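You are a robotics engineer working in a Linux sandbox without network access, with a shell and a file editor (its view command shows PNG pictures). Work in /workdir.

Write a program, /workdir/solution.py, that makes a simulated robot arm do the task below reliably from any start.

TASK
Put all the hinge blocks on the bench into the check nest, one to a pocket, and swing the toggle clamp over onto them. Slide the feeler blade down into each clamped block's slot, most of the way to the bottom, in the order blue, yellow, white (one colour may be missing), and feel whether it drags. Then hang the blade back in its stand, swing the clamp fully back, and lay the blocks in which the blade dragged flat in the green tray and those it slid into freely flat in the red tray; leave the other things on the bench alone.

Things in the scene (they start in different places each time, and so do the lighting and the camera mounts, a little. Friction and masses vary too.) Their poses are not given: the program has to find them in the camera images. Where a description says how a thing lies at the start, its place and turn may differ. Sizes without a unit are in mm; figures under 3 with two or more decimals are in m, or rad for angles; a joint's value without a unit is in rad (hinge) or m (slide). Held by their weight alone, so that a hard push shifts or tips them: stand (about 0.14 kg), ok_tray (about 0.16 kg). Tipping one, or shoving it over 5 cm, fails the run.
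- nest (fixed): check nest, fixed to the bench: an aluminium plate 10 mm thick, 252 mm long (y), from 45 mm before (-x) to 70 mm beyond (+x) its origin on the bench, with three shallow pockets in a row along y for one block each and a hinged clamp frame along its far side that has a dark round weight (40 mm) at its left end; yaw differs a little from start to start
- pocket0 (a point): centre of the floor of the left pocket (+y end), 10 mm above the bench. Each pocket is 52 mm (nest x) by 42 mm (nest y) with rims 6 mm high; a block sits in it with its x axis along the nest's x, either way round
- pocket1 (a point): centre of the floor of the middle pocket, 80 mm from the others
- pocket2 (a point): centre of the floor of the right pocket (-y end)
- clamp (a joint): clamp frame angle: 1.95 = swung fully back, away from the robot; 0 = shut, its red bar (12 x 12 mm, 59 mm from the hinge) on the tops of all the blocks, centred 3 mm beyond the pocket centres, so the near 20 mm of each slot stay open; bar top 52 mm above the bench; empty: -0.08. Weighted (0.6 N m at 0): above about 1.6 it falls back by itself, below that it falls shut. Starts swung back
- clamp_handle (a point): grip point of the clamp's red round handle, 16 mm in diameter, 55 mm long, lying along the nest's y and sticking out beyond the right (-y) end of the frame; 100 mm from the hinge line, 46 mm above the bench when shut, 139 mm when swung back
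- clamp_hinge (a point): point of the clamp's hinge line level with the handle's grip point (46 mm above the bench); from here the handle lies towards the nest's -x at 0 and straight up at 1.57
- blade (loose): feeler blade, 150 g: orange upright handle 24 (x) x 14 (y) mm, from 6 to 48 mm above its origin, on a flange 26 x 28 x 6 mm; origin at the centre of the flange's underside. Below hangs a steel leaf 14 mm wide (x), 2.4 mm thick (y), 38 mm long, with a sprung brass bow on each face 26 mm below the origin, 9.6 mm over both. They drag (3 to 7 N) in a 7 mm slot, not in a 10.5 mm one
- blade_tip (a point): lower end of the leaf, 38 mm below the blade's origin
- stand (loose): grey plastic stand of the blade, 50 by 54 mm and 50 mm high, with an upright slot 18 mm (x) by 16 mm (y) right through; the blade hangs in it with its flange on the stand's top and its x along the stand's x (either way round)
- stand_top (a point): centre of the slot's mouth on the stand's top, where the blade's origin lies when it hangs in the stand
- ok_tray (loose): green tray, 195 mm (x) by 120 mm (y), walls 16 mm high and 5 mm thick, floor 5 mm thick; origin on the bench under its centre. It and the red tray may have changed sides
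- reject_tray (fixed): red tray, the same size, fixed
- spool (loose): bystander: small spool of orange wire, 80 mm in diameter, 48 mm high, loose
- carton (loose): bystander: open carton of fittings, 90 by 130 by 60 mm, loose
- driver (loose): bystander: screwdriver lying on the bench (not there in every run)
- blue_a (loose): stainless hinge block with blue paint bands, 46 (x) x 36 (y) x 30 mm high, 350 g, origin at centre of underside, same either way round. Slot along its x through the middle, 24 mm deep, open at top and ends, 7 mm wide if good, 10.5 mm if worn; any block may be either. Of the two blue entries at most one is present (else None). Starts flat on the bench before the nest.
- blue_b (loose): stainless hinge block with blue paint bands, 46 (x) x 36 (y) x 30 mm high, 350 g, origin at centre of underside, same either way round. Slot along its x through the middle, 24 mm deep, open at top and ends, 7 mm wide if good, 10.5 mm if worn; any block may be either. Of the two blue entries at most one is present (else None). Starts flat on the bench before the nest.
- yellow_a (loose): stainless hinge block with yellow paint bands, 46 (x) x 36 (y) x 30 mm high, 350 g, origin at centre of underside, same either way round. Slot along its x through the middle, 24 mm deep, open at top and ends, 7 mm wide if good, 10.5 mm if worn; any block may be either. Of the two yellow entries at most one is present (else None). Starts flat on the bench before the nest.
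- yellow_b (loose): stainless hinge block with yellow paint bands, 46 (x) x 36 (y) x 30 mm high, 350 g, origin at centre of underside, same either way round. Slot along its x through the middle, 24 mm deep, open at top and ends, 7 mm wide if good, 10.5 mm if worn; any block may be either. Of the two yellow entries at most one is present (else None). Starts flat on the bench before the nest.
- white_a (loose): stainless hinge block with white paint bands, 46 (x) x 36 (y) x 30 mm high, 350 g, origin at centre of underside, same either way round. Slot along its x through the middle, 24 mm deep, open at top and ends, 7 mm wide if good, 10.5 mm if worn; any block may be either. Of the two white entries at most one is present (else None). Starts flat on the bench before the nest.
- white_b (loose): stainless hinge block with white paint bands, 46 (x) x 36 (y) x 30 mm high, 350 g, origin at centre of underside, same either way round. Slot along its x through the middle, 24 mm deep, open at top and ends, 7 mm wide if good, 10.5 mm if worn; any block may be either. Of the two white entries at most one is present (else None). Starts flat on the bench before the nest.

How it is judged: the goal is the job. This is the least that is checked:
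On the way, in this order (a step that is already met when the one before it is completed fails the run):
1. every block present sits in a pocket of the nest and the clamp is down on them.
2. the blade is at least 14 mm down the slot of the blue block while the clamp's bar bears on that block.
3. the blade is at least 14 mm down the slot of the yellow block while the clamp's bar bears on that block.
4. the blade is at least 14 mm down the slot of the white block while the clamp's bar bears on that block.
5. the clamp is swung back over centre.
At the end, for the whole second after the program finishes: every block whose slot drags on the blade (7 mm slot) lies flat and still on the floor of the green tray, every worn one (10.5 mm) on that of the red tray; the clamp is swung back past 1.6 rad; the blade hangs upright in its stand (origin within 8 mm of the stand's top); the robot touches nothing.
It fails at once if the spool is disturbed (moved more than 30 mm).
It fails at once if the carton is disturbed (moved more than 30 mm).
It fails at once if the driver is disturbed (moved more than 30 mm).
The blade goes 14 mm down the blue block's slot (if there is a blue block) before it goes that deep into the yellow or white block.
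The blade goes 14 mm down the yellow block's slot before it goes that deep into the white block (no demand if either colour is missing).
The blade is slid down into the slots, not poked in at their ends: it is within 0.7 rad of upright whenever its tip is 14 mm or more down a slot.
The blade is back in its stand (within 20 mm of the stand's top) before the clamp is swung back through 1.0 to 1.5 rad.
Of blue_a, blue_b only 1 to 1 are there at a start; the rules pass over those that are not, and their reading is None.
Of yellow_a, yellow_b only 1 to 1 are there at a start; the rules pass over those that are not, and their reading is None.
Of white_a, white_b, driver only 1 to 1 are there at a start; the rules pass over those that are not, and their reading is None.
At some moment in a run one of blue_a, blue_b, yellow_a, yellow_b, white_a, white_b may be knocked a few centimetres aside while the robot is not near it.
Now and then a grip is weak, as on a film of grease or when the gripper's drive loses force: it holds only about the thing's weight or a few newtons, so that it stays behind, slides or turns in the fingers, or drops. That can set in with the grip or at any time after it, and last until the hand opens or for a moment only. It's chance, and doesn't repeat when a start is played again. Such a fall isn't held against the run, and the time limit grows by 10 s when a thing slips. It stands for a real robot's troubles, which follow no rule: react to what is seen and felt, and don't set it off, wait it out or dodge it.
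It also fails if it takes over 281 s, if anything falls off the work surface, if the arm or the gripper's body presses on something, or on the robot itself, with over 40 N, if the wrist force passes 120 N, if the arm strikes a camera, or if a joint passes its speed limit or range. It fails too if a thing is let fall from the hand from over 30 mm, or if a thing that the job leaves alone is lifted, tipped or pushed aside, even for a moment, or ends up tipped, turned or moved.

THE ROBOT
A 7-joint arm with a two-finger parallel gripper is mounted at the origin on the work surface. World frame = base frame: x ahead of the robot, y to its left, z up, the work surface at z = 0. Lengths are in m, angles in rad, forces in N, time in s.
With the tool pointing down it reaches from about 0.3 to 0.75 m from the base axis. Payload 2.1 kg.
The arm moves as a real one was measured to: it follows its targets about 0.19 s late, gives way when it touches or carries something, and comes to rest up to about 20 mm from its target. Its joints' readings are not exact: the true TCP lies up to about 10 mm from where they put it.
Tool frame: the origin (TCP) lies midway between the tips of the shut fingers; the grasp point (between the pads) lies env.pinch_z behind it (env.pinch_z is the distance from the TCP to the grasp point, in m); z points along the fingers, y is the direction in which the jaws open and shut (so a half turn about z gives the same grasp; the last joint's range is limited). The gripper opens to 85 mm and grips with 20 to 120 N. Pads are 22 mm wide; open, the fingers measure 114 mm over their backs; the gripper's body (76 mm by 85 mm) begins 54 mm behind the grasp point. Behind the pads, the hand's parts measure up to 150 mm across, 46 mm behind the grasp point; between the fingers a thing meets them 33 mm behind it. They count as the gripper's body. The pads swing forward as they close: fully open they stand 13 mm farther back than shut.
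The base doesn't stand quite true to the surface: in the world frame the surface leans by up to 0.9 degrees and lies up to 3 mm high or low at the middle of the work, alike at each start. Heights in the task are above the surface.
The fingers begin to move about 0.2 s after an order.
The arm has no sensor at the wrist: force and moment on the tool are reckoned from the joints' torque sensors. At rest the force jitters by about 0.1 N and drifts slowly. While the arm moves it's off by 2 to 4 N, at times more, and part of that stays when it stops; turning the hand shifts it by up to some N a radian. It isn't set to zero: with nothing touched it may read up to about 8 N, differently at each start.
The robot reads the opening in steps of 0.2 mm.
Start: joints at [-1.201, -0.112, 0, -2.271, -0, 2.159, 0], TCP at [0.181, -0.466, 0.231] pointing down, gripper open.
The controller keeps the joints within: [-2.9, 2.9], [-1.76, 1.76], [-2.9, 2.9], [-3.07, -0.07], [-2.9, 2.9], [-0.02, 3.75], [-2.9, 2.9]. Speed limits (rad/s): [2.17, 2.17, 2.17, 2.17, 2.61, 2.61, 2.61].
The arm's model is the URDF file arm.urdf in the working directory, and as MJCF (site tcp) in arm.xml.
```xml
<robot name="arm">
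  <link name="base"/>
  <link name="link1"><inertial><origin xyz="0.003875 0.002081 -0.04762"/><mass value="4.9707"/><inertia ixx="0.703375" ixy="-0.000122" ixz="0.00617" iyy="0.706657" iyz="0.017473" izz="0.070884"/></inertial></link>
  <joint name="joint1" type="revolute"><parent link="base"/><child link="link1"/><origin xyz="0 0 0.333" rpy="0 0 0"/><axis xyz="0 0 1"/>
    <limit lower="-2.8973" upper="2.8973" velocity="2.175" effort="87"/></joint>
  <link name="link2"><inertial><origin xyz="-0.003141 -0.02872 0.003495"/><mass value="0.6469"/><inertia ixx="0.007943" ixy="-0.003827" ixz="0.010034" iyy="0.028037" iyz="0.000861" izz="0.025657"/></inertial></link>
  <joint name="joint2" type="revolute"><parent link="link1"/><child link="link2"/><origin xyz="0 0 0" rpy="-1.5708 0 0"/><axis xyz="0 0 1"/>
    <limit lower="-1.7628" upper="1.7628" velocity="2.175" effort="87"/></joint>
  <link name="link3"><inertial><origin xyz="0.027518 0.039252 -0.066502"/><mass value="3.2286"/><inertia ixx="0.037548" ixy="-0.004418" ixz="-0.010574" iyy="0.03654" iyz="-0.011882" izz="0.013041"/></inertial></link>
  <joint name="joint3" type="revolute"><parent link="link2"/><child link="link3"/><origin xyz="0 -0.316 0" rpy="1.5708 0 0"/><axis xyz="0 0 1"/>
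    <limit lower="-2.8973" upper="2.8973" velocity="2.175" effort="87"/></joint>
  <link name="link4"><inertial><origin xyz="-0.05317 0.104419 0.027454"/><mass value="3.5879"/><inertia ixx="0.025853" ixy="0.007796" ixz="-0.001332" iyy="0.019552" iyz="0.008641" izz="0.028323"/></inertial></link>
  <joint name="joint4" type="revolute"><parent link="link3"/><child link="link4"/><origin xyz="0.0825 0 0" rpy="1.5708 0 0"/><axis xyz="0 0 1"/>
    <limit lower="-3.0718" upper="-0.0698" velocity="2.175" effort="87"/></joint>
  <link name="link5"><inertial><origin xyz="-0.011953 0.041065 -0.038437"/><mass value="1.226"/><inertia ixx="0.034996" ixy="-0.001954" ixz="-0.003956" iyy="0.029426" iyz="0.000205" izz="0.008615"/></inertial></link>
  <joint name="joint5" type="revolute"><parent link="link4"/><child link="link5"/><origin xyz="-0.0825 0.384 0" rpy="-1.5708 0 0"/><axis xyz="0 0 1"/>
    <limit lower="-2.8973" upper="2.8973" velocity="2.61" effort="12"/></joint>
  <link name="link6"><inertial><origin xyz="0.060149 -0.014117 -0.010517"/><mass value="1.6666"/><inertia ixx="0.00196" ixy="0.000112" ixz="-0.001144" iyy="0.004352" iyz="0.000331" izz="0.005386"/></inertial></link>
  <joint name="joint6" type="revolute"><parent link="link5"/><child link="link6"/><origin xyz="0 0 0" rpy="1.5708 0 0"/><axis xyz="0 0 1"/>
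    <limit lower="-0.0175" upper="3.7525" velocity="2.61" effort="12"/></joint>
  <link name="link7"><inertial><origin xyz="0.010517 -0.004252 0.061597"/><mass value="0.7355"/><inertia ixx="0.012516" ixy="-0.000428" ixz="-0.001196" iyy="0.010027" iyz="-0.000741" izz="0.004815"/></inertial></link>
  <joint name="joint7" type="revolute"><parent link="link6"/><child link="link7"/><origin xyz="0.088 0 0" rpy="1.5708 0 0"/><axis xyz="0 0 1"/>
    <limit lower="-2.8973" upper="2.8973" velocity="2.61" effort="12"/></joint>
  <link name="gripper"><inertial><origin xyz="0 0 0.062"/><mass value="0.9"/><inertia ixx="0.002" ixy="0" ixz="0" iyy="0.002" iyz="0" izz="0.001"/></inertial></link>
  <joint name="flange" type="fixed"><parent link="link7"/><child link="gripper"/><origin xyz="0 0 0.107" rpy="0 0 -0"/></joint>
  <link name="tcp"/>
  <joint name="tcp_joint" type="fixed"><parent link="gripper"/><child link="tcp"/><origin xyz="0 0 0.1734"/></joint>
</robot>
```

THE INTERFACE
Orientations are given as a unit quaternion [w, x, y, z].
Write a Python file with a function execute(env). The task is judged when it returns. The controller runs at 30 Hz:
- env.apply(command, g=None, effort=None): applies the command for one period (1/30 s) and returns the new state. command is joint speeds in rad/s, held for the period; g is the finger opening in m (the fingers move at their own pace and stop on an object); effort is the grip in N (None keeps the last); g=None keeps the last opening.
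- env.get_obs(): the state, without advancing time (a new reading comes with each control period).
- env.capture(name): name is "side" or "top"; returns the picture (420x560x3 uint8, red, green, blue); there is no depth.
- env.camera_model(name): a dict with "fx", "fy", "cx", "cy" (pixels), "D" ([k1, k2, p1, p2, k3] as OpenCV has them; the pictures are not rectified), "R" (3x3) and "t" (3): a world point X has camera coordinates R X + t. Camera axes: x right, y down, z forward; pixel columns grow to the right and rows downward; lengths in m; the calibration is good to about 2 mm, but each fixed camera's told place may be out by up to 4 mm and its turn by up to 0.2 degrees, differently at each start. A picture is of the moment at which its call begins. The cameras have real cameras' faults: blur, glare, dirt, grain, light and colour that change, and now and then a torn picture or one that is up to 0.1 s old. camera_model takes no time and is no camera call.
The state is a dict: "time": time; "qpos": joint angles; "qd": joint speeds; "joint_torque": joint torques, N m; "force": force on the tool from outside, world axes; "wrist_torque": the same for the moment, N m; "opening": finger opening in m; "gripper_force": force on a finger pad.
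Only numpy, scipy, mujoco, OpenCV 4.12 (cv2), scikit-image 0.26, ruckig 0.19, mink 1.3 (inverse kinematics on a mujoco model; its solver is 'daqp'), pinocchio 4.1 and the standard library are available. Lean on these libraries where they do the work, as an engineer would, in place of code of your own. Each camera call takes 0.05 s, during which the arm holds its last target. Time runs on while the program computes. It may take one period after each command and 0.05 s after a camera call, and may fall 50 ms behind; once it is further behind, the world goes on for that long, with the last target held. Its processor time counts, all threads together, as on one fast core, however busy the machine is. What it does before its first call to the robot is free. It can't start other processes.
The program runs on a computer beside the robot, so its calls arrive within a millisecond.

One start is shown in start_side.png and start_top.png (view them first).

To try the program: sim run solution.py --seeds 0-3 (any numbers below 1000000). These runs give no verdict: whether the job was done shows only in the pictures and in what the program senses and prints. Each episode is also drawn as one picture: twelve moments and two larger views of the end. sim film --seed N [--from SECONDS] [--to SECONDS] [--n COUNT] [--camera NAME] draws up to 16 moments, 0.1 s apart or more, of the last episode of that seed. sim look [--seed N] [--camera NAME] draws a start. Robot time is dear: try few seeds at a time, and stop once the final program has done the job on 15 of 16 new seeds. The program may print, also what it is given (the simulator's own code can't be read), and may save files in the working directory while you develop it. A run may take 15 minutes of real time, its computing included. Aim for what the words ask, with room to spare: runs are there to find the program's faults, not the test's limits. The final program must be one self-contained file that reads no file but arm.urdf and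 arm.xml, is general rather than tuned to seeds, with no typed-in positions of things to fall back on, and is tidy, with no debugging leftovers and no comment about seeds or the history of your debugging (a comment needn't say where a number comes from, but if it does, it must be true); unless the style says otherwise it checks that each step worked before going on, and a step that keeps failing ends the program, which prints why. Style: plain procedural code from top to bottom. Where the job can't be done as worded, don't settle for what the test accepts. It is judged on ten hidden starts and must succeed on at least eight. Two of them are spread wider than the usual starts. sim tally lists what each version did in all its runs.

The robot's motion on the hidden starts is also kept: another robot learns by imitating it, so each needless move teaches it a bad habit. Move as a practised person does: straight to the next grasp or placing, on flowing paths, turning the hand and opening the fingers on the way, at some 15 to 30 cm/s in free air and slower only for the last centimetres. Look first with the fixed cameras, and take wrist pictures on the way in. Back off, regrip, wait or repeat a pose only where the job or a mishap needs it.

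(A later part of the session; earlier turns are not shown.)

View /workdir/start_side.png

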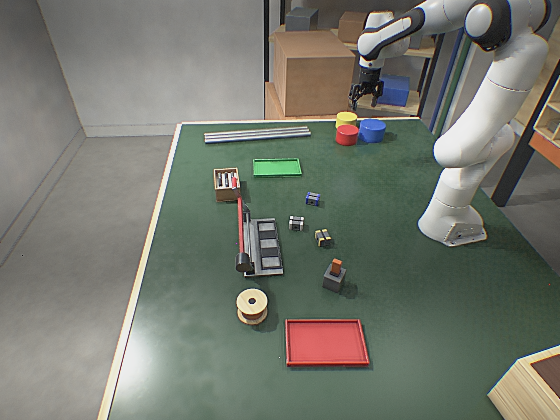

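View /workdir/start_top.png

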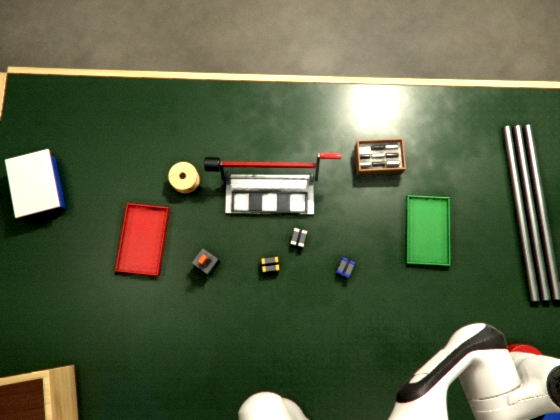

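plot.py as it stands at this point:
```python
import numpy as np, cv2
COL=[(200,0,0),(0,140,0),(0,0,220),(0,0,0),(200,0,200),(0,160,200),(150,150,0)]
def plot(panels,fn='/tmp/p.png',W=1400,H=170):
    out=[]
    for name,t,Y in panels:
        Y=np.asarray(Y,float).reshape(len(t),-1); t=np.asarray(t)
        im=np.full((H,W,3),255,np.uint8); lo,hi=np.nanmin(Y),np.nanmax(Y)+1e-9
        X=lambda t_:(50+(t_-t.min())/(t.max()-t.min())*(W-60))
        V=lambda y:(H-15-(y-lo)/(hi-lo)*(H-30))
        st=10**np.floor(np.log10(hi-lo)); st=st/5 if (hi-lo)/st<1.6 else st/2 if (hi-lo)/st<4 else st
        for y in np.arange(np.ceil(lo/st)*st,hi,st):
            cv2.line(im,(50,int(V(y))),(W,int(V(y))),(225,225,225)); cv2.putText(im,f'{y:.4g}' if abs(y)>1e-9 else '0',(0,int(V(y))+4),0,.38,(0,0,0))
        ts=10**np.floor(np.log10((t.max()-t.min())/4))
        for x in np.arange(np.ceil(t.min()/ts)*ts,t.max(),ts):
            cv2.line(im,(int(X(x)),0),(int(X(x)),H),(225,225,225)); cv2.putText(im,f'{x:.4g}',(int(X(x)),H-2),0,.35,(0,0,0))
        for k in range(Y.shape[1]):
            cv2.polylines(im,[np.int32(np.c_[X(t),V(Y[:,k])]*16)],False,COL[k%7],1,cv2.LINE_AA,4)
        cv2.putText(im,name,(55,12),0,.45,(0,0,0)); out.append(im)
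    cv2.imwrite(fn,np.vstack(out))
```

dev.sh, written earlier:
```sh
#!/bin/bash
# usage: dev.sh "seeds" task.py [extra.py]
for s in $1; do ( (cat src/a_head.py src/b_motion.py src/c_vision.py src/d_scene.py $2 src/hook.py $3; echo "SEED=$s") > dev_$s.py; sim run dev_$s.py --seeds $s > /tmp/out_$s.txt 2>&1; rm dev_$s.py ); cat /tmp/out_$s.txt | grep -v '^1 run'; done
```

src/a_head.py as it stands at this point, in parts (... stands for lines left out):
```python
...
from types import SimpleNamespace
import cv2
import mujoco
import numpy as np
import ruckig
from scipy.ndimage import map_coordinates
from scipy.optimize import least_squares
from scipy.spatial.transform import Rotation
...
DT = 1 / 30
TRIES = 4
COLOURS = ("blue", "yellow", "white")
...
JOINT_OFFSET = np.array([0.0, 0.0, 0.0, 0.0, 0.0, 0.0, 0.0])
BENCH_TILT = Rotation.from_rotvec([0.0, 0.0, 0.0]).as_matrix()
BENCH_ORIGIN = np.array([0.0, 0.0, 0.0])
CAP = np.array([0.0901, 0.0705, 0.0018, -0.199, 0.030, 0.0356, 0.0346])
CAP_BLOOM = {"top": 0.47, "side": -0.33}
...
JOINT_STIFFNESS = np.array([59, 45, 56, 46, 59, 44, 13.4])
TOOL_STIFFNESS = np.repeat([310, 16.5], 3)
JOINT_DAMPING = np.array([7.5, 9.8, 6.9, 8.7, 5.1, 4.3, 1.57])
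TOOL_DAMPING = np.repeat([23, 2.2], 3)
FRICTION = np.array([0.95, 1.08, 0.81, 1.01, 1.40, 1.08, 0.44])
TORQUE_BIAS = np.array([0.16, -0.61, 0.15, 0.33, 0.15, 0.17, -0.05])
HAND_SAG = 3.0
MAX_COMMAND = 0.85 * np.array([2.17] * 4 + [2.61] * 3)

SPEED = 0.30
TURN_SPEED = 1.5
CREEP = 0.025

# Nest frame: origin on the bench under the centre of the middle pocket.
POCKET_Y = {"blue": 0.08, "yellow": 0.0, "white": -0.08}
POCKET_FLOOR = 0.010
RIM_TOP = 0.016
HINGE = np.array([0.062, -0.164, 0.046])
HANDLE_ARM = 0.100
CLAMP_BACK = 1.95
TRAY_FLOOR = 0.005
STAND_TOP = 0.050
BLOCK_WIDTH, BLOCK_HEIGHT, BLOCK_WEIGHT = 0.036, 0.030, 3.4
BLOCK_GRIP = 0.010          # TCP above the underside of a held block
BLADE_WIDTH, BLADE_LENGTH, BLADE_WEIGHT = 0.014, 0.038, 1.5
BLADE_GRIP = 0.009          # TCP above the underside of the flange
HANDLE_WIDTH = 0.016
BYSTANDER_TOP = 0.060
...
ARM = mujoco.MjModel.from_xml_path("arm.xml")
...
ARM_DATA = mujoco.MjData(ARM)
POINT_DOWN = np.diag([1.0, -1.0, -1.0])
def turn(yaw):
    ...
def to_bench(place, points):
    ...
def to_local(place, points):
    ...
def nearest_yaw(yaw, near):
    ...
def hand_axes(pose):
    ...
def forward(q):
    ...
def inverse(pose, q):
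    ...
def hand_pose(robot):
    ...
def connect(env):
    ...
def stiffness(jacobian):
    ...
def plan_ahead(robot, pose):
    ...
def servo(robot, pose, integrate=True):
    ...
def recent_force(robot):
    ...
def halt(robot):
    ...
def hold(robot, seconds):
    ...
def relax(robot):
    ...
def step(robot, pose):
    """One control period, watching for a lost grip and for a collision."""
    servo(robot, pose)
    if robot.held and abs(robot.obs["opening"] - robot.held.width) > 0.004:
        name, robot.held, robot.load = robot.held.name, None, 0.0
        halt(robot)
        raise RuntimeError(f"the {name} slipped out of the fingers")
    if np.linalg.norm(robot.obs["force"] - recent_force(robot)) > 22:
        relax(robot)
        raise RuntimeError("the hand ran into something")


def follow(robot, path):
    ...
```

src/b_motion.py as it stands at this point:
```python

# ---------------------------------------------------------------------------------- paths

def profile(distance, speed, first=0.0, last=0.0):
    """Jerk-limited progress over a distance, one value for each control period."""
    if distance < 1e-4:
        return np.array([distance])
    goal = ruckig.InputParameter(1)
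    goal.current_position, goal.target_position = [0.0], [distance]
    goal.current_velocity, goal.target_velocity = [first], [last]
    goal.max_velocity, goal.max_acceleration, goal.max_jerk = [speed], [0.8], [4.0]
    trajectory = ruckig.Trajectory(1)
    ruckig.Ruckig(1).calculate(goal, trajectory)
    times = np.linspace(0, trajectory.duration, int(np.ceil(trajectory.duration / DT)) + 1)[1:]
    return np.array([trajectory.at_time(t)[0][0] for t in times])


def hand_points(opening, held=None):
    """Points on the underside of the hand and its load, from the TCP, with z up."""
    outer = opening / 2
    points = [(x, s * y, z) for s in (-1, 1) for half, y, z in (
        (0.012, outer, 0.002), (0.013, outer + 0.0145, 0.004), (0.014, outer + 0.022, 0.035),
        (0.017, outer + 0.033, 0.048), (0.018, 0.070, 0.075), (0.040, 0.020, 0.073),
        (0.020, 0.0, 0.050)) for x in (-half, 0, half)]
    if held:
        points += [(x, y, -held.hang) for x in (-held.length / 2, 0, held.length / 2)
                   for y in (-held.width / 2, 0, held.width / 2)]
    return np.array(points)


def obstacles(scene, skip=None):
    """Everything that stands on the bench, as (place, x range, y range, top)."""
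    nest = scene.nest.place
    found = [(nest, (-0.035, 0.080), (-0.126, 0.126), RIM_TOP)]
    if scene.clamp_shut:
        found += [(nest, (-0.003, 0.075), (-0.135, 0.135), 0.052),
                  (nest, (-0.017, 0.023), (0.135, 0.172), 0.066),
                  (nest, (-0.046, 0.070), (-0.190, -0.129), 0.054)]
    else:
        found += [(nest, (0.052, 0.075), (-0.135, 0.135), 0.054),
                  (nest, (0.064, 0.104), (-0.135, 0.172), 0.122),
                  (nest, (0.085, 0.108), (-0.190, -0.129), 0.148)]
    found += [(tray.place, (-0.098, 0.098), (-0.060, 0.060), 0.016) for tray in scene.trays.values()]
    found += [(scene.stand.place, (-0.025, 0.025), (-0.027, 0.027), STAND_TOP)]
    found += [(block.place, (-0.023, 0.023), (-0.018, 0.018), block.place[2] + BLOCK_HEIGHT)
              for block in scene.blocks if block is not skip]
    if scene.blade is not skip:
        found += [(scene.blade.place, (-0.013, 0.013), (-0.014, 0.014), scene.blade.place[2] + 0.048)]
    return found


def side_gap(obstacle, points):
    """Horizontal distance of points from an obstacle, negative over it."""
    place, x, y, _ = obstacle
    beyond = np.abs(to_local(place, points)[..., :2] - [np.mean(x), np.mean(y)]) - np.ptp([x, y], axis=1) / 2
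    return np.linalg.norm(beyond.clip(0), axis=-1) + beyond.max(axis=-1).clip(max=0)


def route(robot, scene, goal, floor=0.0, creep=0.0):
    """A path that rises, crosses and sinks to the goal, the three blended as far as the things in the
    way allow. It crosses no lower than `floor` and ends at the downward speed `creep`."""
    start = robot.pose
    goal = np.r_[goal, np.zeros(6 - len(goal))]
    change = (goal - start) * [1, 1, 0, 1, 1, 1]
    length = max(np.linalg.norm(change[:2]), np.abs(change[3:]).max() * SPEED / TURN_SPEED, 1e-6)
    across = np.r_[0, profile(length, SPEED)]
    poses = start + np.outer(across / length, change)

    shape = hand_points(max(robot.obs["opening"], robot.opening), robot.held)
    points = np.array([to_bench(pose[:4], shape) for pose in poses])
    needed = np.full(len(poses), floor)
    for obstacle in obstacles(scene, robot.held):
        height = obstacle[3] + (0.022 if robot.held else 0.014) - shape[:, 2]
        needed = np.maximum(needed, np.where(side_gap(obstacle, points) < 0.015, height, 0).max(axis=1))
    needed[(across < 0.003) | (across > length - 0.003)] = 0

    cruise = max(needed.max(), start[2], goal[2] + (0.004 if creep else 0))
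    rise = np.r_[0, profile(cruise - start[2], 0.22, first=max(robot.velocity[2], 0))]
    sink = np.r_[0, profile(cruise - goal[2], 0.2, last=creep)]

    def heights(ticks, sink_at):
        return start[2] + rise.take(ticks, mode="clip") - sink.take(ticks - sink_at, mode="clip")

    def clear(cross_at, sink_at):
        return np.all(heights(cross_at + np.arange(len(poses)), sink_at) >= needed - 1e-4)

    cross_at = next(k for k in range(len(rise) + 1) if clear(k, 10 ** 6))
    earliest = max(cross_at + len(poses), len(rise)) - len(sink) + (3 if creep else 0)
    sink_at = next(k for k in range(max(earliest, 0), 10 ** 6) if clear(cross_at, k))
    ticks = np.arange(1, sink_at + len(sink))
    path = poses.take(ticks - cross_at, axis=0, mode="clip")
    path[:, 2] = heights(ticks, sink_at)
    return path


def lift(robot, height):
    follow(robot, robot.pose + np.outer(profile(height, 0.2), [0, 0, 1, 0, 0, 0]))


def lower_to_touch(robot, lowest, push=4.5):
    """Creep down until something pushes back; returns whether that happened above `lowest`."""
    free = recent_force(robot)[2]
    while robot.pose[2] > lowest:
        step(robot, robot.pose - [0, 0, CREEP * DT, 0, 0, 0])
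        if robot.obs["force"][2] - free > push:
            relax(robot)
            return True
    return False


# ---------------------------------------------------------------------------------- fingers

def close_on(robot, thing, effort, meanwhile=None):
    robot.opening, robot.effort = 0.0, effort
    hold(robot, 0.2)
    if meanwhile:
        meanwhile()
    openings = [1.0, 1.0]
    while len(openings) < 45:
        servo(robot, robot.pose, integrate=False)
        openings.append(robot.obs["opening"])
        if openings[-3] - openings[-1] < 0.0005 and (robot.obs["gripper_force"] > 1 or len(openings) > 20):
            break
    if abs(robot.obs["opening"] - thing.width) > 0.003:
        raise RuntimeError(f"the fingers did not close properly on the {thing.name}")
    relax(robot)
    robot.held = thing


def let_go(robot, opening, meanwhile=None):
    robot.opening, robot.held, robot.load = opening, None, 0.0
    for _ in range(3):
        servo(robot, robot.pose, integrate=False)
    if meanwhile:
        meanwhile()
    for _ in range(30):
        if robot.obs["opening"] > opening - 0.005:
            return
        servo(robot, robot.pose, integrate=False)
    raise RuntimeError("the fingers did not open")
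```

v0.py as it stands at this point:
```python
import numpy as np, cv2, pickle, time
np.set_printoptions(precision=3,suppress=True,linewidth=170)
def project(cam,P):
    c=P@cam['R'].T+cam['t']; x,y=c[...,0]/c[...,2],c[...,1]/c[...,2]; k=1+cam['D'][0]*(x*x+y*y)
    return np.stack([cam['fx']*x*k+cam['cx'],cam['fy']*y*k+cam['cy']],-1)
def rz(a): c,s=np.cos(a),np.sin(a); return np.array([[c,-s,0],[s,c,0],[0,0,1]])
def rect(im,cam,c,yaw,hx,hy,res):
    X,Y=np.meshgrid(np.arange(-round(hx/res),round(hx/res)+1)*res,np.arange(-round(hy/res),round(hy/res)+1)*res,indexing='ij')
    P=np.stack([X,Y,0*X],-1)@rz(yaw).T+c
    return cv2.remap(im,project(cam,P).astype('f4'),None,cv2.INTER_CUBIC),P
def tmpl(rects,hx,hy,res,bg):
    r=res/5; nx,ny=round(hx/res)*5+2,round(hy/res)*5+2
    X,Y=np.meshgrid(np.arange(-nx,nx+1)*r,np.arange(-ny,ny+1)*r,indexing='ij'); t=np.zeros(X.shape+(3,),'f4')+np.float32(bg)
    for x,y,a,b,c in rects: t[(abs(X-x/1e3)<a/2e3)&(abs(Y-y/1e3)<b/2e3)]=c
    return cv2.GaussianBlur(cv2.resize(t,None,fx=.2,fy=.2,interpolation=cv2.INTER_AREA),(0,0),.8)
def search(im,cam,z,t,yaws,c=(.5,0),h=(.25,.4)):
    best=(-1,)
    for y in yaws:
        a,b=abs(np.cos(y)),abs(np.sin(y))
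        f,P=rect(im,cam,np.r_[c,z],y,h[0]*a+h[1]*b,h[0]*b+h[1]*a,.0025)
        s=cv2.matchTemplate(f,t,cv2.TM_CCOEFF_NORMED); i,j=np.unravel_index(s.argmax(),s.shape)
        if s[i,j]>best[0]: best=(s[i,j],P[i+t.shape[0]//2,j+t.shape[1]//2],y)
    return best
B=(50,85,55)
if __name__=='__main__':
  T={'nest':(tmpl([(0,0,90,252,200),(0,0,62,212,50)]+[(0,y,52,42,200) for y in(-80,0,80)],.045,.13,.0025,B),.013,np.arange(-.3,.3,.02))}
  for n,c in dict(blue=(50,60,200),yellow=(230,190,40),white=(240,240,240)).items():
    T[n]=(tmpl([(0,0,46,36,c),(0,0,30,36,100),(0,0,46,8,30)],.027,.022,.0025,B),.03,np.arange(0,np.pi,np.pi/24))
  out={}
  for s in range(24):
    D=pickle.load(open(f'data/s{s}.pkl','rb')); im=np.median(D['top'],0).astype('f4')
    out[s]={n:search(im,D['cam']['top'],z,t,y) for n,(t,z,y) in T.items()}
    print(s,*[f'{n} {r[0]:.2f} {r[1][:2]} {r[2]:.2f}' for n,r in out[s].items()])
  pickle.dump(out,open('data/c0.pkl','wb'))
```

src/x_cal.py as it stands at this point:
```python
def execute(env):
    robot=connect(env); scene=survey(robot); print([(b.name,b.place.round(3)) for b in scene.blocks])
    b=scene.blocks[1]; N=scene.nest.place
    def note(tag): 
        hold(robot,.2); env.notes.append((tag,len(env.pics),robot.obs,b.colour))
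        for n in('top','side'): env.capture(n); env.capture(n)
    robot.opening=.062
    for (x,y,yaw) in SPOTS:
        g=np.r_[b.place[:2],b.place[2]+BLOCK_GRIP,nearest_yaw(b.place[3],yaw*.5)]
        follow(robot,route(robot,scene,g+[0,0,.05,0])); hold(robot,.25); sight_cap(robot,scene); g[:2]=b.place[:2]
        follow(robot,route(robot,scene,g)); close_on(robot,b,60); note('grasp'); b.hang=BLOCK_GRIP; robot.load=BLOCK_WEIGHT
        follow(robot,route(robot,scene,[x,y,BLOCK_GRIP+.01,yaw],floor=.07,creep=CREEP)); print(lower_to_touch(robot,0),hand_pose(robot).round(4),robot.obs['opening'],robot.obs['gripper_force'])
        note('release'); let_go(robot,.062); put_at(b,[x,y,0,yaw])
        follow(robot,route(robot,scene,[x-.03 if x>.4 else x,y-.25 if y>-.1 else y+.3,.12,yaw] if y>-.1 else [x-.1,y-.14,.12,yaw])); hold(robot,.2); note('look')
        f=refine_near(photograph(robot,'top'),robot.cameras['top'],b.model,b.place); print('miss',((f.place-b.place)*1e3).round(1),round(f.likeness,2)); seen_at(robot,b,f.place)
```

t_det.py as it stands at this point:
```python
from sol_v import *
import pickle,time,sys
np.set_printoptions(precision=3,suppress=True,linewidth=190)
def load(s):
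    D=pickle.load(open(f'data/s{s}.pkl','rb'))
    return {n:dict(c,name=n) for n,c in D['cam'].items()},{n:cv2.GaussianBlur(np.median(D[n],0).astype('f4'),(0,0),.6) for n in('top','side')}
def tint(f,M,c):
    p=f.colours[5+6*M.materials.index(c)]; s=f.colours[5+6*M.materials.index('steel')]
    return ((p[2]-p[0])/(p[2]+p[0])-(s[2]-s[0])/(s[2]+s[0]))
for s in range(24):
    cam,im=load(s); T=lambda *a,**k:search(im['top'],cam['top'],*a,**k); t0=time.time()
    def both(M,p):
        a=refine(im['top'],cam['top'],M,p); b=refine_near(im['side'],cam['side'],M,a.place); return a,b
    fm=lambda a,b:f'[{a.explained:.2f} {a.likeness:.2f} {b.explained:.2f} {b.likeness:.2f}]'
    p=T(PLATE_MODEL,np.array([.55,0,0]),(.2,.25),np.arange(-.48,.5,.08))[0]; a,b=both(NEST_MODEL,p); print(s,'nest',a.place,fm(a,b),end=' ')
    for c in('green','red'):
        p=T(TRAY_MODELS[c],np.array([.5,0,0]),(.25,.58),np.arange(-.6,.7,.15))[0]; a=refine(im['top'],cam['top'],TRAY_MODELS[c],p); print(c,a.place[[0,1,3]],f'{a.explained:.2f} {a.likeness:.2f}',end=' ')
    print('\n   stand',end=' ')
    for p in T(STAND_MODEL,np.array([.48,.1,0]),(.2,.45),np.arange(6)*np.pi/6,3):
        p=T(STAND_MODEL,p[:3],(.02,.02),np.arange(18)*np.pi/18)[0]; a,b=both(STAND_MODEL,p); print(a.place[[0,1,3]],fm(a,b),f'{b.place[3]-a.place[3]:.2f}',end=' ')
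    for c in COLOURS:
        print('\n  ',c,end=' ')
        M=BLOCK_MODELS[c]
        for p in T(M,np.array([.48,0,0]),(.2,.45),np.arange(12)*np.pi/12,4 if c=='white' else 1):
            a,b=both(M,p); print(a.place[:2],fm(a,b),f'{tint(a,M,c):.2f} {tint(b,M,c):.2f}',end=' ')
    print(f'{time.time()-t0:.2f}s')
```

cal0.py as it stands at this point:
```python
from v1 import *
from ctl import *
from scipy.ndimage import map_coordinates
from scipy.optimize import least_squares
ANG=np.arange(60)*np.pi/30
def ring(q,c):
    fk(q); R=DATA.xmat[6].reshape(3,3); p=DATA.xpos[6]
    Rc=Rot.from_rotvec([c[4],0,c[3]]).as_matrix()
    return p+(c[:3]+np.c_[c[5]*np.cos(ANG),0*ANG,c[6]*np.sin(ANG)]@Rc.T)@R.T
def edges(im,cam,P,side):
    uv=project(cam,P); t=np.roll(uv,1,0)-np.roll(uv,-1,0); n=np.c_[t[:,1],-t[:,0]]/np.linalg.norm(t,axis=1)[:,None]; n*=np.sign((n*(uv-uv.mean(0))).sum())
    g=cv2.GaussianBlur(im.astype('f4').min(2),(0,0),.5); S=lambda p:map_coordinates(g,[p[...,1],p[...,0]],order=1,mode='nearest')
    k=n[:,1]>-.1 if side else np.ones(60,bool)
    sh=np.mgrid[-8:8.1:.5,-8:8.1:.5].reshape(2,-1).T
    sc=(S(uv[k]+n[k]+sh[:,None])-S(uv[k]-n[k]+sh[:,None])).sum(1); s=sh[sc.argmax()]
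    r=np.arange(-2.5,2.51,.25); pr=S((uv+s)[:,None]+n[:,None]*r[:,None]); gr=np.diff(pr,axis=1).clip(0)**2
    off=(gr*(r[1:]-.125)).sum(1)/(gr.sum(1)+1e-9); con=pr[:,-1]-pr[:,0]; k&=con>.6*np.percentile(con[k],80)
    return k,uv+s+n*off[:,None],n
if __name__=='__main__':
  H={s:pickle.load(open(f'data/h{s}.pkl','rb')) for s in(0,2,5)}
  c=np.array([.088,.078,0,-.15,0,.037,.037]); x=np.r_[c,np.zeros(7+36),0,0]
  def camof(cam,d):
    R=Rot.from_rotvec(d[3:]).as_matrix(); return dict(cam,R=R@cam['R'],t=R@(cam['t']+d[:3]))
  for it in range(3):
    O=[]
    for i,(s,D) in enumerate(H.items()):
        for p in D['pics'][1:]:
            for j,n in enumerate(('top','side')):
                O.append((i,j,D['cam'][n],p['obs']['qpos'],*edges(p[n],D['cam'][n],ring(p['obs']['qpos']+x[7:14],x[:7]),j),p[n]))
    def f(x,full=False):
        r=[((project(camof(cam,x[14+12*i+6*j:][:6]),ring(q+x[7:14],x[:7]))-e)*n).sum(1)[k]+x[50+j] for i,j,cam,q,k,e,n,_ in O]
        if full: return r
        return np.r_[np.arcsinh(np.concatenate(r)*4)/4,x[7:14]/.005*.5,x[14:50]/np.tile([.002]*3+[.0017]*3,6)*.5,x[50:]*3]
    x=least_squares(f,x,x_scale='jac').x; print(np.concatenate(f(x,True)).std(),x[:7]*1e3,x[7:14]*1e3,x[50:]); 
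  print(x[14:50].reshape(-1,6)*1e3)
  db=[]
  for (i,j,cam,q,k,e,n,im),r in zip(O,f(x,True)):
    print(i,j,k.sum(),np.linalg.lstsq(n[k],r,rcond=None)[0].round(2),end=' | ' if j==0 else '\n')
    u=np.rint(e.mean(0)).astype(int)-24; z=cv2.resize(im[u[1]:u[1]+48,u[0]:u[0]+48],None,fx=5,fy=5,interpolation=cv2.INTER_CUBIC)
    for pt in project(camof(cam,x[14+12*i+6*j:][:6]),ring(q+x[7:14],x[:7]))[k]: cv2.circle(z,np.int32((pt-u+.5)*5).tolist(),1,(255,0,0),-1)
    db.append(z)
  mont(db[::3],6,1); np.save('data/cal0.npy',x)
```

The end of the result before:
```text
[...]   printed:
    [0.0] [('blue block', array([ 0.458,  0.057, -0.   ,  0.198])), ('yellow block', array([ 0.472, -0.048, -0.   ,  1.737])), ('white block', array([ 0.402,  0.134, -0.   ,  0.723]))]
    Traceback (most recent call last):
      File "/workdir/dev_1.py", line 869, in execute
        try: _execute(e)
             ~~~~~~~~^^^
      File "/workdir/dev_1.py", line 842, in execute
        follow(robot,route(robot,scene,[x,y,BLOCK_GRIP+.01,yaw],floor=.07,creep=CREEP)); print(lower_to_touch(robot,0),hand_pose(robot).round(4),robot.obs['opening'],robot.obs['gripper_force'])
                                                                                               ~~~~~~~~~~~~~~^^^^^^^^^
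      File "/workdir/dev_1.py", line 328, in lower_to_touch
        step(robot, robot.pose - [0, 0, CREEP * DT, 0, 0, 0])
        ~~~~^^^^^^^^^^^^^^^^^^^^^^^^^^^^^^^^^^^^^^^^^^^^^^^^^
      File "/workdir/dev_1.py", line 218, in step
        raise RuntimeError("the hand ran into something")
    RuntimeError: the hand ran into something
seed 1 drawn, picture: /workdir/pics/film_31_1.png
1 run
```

```bash
cd /workdir; cat > show.py <<'E'
import sys,pickle,numpy as np
exec(open('src/a_head.py').read())
from plot import plot
s=sys.argv[1]; a,b=(float(sys.argv[2]),float(sys.argv[3])) if len(sys.argv)>2 else (0,999)
L=[l for l in pickle.load(open(f'data/r_{s}.pkl','rb'))['log'] if a<=l['time']<=b]; g=lambda k:np.array([l[k] for l in L]); t=g('time')
P=np.array([forward(q)[0] for q in g('qpos')]); Pr=np.array([forward(q)[0] for q in g('ref')])
plot([('z',t,np.c_[P[:,2],Pr[:,2]]*1e3),('speed',t,np.linalg.norm(np.gradient(P,t,axis=0),axis=1)),('err',t,((P-Pr)*1e3).clip(-6,6)),('F',t,g('force')),('open',t,np.c_[g('opening')*1e3,g('gripper_force')]),('I',t,g('integ')),('cmd',t,g('cmd'))])
E
python3 show.py 1
```

View /tmp/p.png

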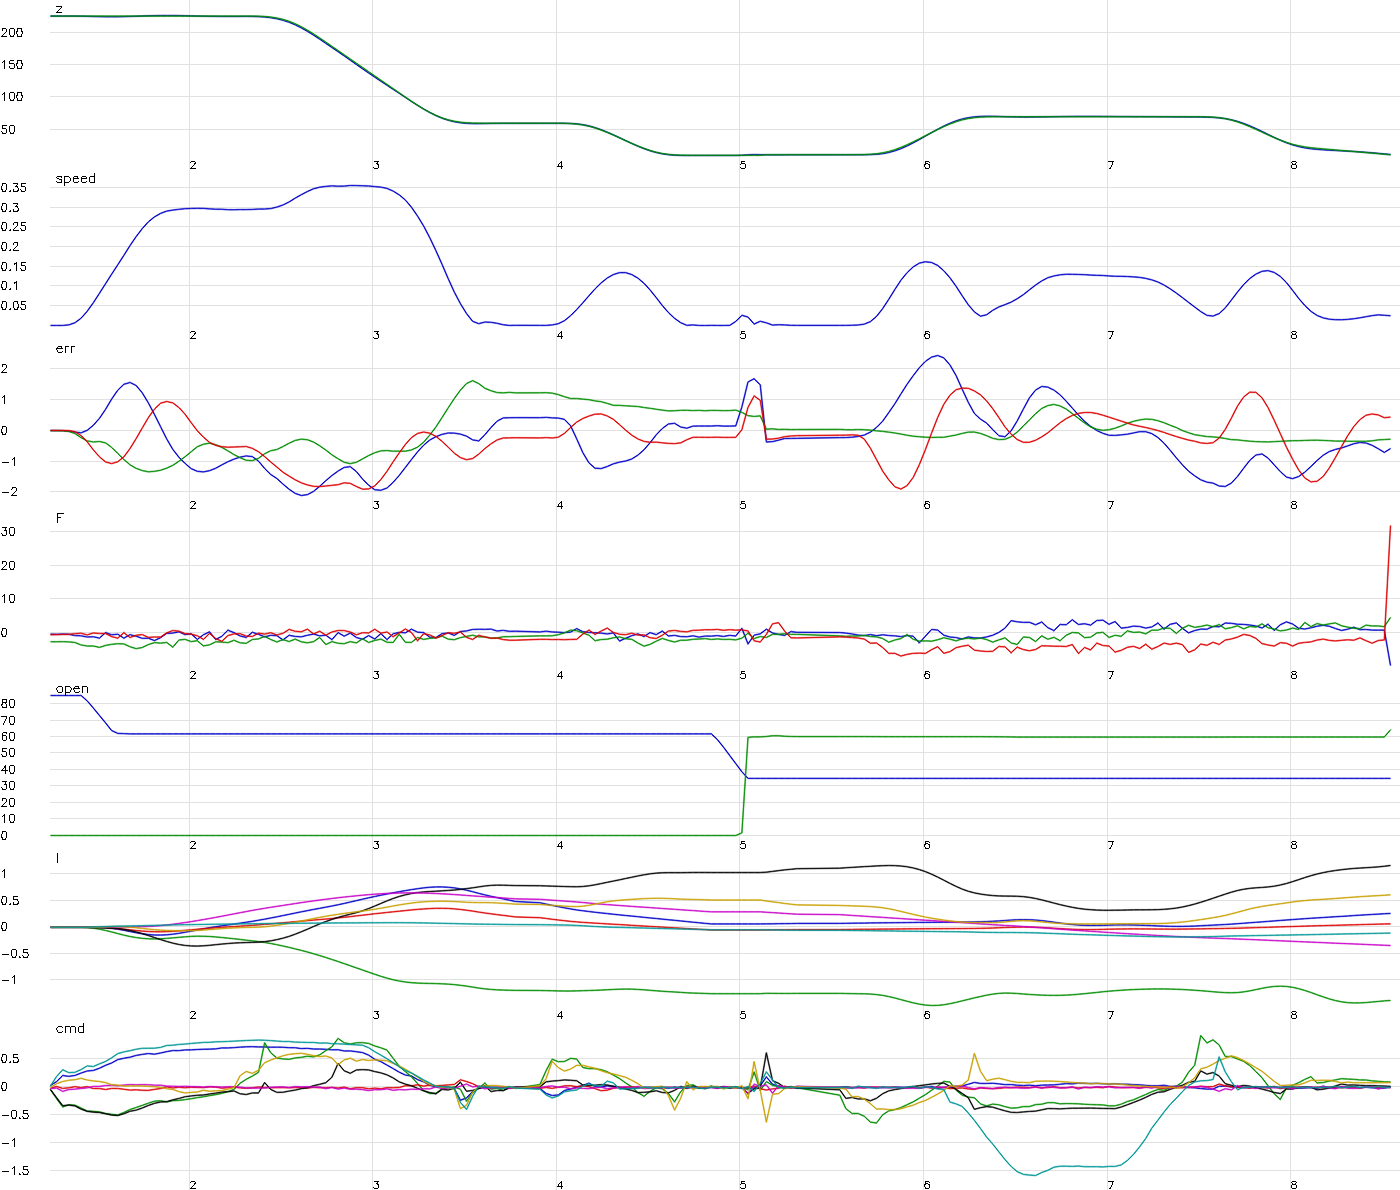

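```bash
cd /workdir; python3 - <<'E'
import re
def sub(f,a,b):
    s=open(f).read(); assert a in s,a; open(f,'w').write(s.replace(a,b))
sub('src/a_head.py','if np.linalg.norm(robot.obs["force"] - recent_force(robot)) > 22:','if np.linalg.norm(robot.forces[-2:] - recent_force(robot), axis=1).min() > 18:')
sub('src/a_head.py','CREEP = 0.025','CREEP = 0.02')
sub('src/b_motion.py','needed = np.full(len(poses), floor)','needed = np.where((across > 0.03) & (across < length - 0.03), floor, 0)')
sub('src/b_motion.py','cruise = max(needed.max(), start[2]','cruise = max(needed.max() + 0.018, start[2]')
sub('src/a_head.py','abs(robot.obs["opening"] - robot.held.width) > 0.004','robot.obs["opening"] < robot.held.width - 0.005')
sub('src/b_motion.py','abs(robot.obs["opening"] - thing.width) > 0.003','not -0.004 < robot.obs["opening"] - thing.width < 0.002')
E
./dev.sh 1 src/x_cal.py /tmp/sp.py
echo "SPOTS=[(.45,.12,0.),(.45,.12,-1.5),(.6,-.15,1.2),(.5,.0,0.),(.38,-.15,-.7)]" > /tmp/sp.py;  python3 -c "
import cv2,pickle
print(pickle.load(open('data/r_1.pkl','rb'))['scene'].trays['green'].place)"
```

```text
seed 1: ran (46.51 s, 0.96 s of it while the program computed)
  peaks (forces smoothed over 0.04 s; joint_speed as a share of its limit): {'wrist_N': 22.86, 'joint_speed': 0.7}
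  printed:
    [0.0] [('blue block', array([ 0.458,  0.057, -0.   ,  0.198])), ('yellow block', array([ 0.472, -0.048, -0.   ,  1.737])), ('white block', array([ 0.402,  0.134, -0.   ,  0.723]))]
    [7.8] True [ 3.591e-01 -2.040e-02  1.130e-02  1.000e-04  1.000e-03  4.000e-04] 0.034788 63.22055697441101
    [10.6] miss [  1.2   1.6  -0.  -16.8] 0.89
    [16.7] True [ 3.6920e-01 -1.9800e-02  1.0500e-02  1.5015e+00  2.0000e-04  1.0000e-03] 0.034788 62.175986766815186
    [19.5] miss [ -3.9   5.2  -0.  -17.4] 0.89
    [26.2] True [ 0.4707 -0.2216  0.026  -1.2002 -0.0029  0.0022] 0.034788 60.90166747570038
    [28.6] miss [  0.7  -5.9  -0.  -46.4] 0.75
    [34.8] False [ 6.201e-01 -3.202e-01  4.900e-03  8.000e-04 -3.000e-04 -6.000e-04] 0.035724 59.14425203758583
    [37.4] miss [ -2.2   9.2  -0.  -49.6] 0.9
    [42.4] True [ 0.4694 -0.22    0.0283  0.1992 -0.0026 -0.0017] 0.034631999999999996 64.33454632759094
    [44.8] miss [ -13.6   10.    -0.  -133.2] 0.6
seed 1 drawn, picture: /workdir/pics/film_32_1.png
[ 4.50246402e-01 -2.54448023e-01  1.04083409e-17 -4.29904992e-02]
```

```bash
cd /workdir; cp data/r_1.pkl data/cal_1.pkl
echo "SPOTS=[(.43,.1,0.),(.43,.1,-1.5),(.61,-.2,-1.4),(.61,-.2,0.),(.44,-.16,.7)]" > /tmp/sp.py; sed -i 's/follow(robot,route(robot,scene,\[x-.03 if x>.4.*hold(robot,.2); note(.look.)/follow(robot,route(robot,scene,[.38,y-.22 if y>-.05 else y+.22,.13,yaw])); note("look")/' src/x_cal.py
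python3 -c "
import pickle
o=pickle.load(open('data/c0.pkl','rb'))
for s in (3,7,15,18): print(s,{k:v[1][:2].round(2).tolist() for k,v in o[s].items()})"
echo "SPOTS=[(.44,.03,0.),(.44,.03,-1.5),(.55,-.08,-1.4),(.55,-.08,0.),(.36,.1,.7)]" > /tmp/sp.py
python3 - <<'E'
s=open('/workdir/src/x_cal.py').read()
s=s.replace("    for (x,y,yaw) in SPOTS:\n","""    def free(x,y):
        c=[np.array([x+i,y+j,0]) for i in np.arange(-.08,.081,.01) for j in np.arange(-.08,.081,.01)]
        return min(c,key=lambda p:np.hypot(p[0]-x,p[1]-y)+10*max(0,.062-min(side_gap(o,p) for o in obstacles(scene,b))))[:2]
    for (x,y,yaw) in SPOTS:
        x,y=free(x,y)
""")
open('/workdir/src/x_cal.py','w').write(s)
E
echo "SPOTS=[(.48,.03,0.),(.48,.03,-1.5),(.5,-.3,-1.4),(.5,-.3,0.),(.36,.1,.7)]" > /tmp/sp.py; ./dev.sh 3 src/x_cal.py /tmp/sp.py; cp data/r_3.pkl data/cal_3.pkl
echo "SPOTS=[(.56,.1,0.),(.56,.1,1.5),(.42,.3,1.4),(.42,.3,0.),(.4,-.1,-.7)]" > /tmp/sp.py; sed -i 's/(.56,.1,0.),(.56,.1,1.5)/(.52,.12,0.),(.52,.12,1.5)/' /tmp/sp.py; ./dev.sh 4 src/x_cal.py /tmp/sp.py;  cp data/r_4.pkl data/cal_4.pkl
```

```text
3 {'nest': [0.57, 0.06], 'blue': [0.53, -0.16], 'yellow': [0.48, -0.0], 'white': [0.42, -0.14]}
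7 {'nest': [0.55, 0.0], 'blue': [0.42, -0.17], 'yellow': [0.41, 0.06], 'white': [0.41, 0.06]}
15 {'nest': [0.64, 0.12], 'blue': [0.43, -0.07], 'yellow': [0.49, 0.03], 'white': [0.56, -0.15]}
18 {'nest': [0.62, 0.1], 'blue': [0.41, -0.22], 'yellow': [0.46, -0.1], 'white': [0.46, -0.1]}
seed 3: ran (7.59 s, 0.89 s of it while the program computed)
  peaks (forces smoothed over 0.04 s; joint_speed as a share of its limit): {'wrist_N': 9.35, 'joint_speed': 0.36}
  printed:
    [0.0] [('blue block', array([ 0.531, -0.155, -0.   ,  1.944])), ('yellow block', array([ 0.477, -0.003, -0.   ,  0.396])), ('white block', array([ 0.421, -0.138, -0.   ,  1.332]))]
    Traceback (most recent call last):
      File "/workdir/dev_3.py", line 873, in execute
        try: _execute(e)
             ~~~~~~~~^^^
      File "/workdir/dev_3.py", line 846, in execute
        follow(robot,route(robot,scene,[x,y,BLOCK_GRIP+.01,yaw],floor=.07,creep=CREEP)); print(lower_to_touch(robot,0),hand_pose(robot).round(4),robot.obs['opening'],robot.obs['gripper_force'])
        ~~~~~~^^^^^^^^^^^^^^^^^^^^^^^^^^^^^^^^^^^^^^^^^^^^^^^^^^^^^^^^^^^^^^^^^^^^^^^^^
      File "/workdir/dev_3.py", line 223, in follow
        step(robot, pose)
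        ~~~~^^^^^^^^^^^^^
      File "/workdir/dev_3.py", line 215, in step
        raise RuntimeError(f"the {name} slipped out of the fingers")
    RuntimeError: the yellow block slipped out of the fingers
seed 3 drawn, picture: /workdir/pics/film_33_3.png
seed 4: ran (46.55 s, 1.13 s of it while the program computed)
  peaks (forces smoothed over 0.04 s; joint_speed as a share of its limit): {'wrist_N': 10.09, 'joint_speed': 0.58}
  printed:
    [0.0] [('blue block', array([ 0.512, -0.02 , -0.   ,  1.19 ])), ('yellow block', array([ 0.486, -0.177, -0.   ,  0.417]))]
    [7.7] True [ 5.192e-01  1.204e-01  1.150e-02 -4.000e-04  1.200e-03 -4.000e-04] 0.034788 62.951613664627075
    [10.4] miss [ -4.3   1.9  -0.  -28.4] 0.87
    [16.5] True [5.1960e-01 1.1990e-01 1.0600e-02 1.5012e+00 5.0000e-04 9.0000e-04] 0.034788 63.267531394958496
    [19.1] miss [ -4.    5.9  -0.  -34.8] 0.88
    [25.2] True [3.4920e-01 2.5920e-01 1.2700e-02 1.3996e+00 1.0000e-03 9.0000e-04] 0.034631999999999996 62.54336357116699
    [27.7] miss [ -4.1  -3.   -0.  -22.2] 0.9
    [33.6] True [ 0.3495  0.2593  0.0109 -0.0009  0.0011 -0.0009] 0.034788 61.60587251186371
    [36.1] miss [ -3.   -1.1  -0.  -23.5] 0.86
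    [42.4] True [ 3.993e-01 -1.003e-01  9.700e-03 -7.010e-01  1.000e-03 -4.000e-04] 0.034944 62.265175580978394
    [44.9] miss [-0.1  0.1 -0.  -2.3] 0.86
seed 4 drawn, picture: /workdir/pics/film_34_4.png
```

```bash
cd /workdir; python3 show.py 3 4 9; sim film --seed 3 --from 5 --to 7.6 --n 12 --camera side
export OMP_NUM_THREADS=1 OPENBLAS_NUM_THREADS=1; cat > cal1.py <<'E'
import pickle,sys
src=''.join(open(f'src/{f}.py').read() for f in('a_head','b_motion','c_vision','d_scene'))
exec(src)
np.set_printoptions(precision=3,suppress=True,linewidth=190)
ARM.body_pos[1]=[0,0,.333]; ARM.body_quat[1]=[1,0,0,0]; JOINT_OFFSET[:]=0
sm=lambda p:cv2.GaussianBlur(p.astype('f4'),(0,0),.6)
runs=[]
def capobs(cam,q,p,out):
    rim=cap_rim(q); s=find_cap(sm(p),cam,rim)
    if s is not None: out.append((cam['name'],q,project(cam,rim.mean(0))+s))
def obj(cams,ims,M,place,spots=(0,)):
    a=refine_near(ims['top'],cams['top'],M,place,.015); b=refine_near(ims['side'],cams['side'],M,a.place,.015)
    if a.likeness<.7: return None
    return [(project(cams['top'],to_bench(a.place,M.mark+[0,y,0])),project(cams['side'],to_bench(b.place,M.mark+[0,y,0])) if b.explained>.88 else None,M.mark[2],a.place[3]) for y in spots]
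C0=pickle.load(open('data/c0.pkl','rb'))
def ties(s,cams):
    D=pickle.load(open(f'data/s{s}.pkl','rb')); ims={n:sm(np.median(D[n],0)) for n in cams}; T=[]
    for k,M in (('nest',PLATE_MODEL),('blue',BLOCK_MODELS['blue']),('yellow',BLOCK_MODELS['yellow'])):
        o=obj(cams,ims,M,np.r_[C0[s][k][1][:2],0,C0[s][k][2]],(-.08,.08) if k=='nest' else (0,))
        T+=[t for t in o or [] if t[1] is not None]
    return T
for s in(0,2,5):
    D=pickle.load(open(f'data/h{s}.pkl','rb')); cams={n:dict(c,name=n) for n,c in D['cam'].items()}; r=dict(cams=cams,caps=[],ties=ties(s,cams),touch=[(o['qpos'],z) for o,z in D['touch']],rel=[])
    for p in D['pics'][1:]:
        for n in cams: capobs(cams[n],p['obs']['qpos'],p[n],r['caps'])
    runs.append(r)
for s,nn in((1,2),(4,5)):
    D=pickle.load(open(f'data/cal_{s}.pkl','rb')); cams={n:dict(c,name=n) for n,c in D['cam'].items()}; r=dict(cams=cams,caps=[],ties=ties(s,cams),touch=[],rel=[]); N=D['notes']
    for k,(tag,i,o,c) in enumerate(N[:3*nn]):
        for j in(1,3): n,oo,p=D['pics'][i+j]; capobs(cams[n],oo['qpos'],p,r['caps'])
        if tag=='look':
            q=N[k-1][2]['qpos']; P,R,_=forward(q); ims={'top':sm(D['pics'][i+1][2]),'side':sm(D['pics'][i+3][2])}
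            t=obj(cams,ims,BLOCK_MODELS[c],np.r_[P[:2],0,np.arctan2(R[1,0],R[0,0])])[0]; r['rel'].append((q,t))
            if t[1] is not None: r['ties'].append(t)
    runs.append(r)
n=len(runs); C=CAP.copy()
def f(x,show=False):
    JOINT_OFFSET[:]=x[:7]; CAP[:3]=C[:3]+x[7:10]; Rb=Rotation.from_rotvec([x[10],x[11],0]).as_matrix(); ob=np.array([.5,0,x[12]]); ob=ob-Rb@[.5,0,0]
    B=lambda p:(p-ob)@Rb; out={k:[] for k in('captop','capside','tie','touch','rel','yaw')}
    for i,r in enumerate(runs):
        cw={k:moved_camera(r['cams'][k],x[14+12*i+6*j:][:6]) for j,k in enumerate(('top','side'))}
        cb={k:dict(c,R=c['R']@Rb,t=c['t']+c['R']@ob) for k,c in cw.items()}
        for k,q,px in r['caps']: out['cap'+k]+=list((project(cw[k],cap_rim(q).mean(0))-px))
        for a,b,z,_ in r['ties']: out['tie']+=list(project(cb['side'],unproject(cb['top'],a,z)[0])-b)
        for q,z in r['touch']: out['touch'].append((B(forward(q)[0])[2]-z-x[13])*1e3)
        for q,(a,b,z,yaw) in r['rel']:
            P,R,_=forward(q); P=B(P-R[:,2]*.01); out['rel'].append((unproject(cb['top'],a,z)[0]-P)@R[:,1]*1e3)
            out['yaw'].append((nearest_yaw(yaw-np.arctan2(R[1,0],R[0,0]),0)+x[14+12*i+5])*1e3)
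    if show:
        for k,v in out.items(): print(k,np.std(v).round(2),np.array(v) if len(v)<12 else np.reshape(v,(-1,2)).mean(0))
        print('bench',x[10:12].tolist(),ob.tolist())
    w=dict(captop=.2,capside=.3,tie=.25,touch=.15,rel=.4,yaw=10)
    return np.r_[np.concatenate([2*np.arcsinh(np.array(v)/w[k]/2) for k,v in out.items()]),x[:6]/.006,x[6]/.02,x[7:10]/.004,x[13]/.001,x[14:]/np.tile([.0022]*3+[.0017]*3,2*n)]
r=least_squares(f,np.zeros(14+12*n),x_scale=.001); x=r.x; f(x,True); print(x[:14]*1e3); print(np.sqrt(np.diag(np.linalg.inv(r.jac.T@r.jac)))[:14]*1e3); print(x[14:].reshape(-1,6)*1e3); print(CAP.tolist())
E
python3 cal1.py
```

View /tmp/p.png

```text
picture: /workdir/pics/part_0_3.png
captop 0.1 [ 0.011 -0.02 ]
capside 0.15 [0.081 0.029]
tie 0.14 [-0.101 -0.051]
touch 0.03 [-0.008 -0.029 -0.008  0.011 -0.013  0.082  0.007 -0.012  0.013]
rel 0.22 [-0.245  0.081 -0.316 -0.269  0.228  0.042  0.218]
yaw 9.06 [  1.596   0.062  -8.543 -11.454  -1.769  -0.955  19.073]
bench [0.0006709238652461938, 0.005005742818286391] [6.264351975038274e-06, -8.3961629529961e-07, 0.0004528900474798977]
[-2.325  0.069  8.73  -0.75   6.018 -9.    18.506 -0.086  2.04   0.33   0.671  5.006 -2.05   1.709]
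[1.609 1.142 1.664 1.584 4.809 3.237 5.938 0.759 0.694 0.6   0.407 0.975 0.777 0.791]
[[-0.789 -0.874  0.548  2.387 -0.624  1.467]
 [-0.586 -0.327  0.47  -0.894  0.75  -2.96 ]
 [-1.662 -0.838 -0.494  3.272  0.275 -0.832]
 [-3.804  2.096 -1.09  -1.087 -2.212 -0.473]
 [-0.661  2.266  1.297  0.946  0.342  1.565]
 [-1.159 -1.332 -0.979 -0.453 -0.201 -1.275]
 [-3.217  3.662  1.025  0.11  -3.166  0.238]
 [-0.702 -0.102  0.499  0.291  0.714 -2.304]
 [-0.494  3.812  2.89   0.163  0.77   1.886]
 [-2.095  0.098  1.906 -1.146  0.771 -4.088]]
[0.09001387165639353, 0.0725397263851096, 0.00213049363914779, -0.199, 0.03, 0.0356, 0.0346]
```

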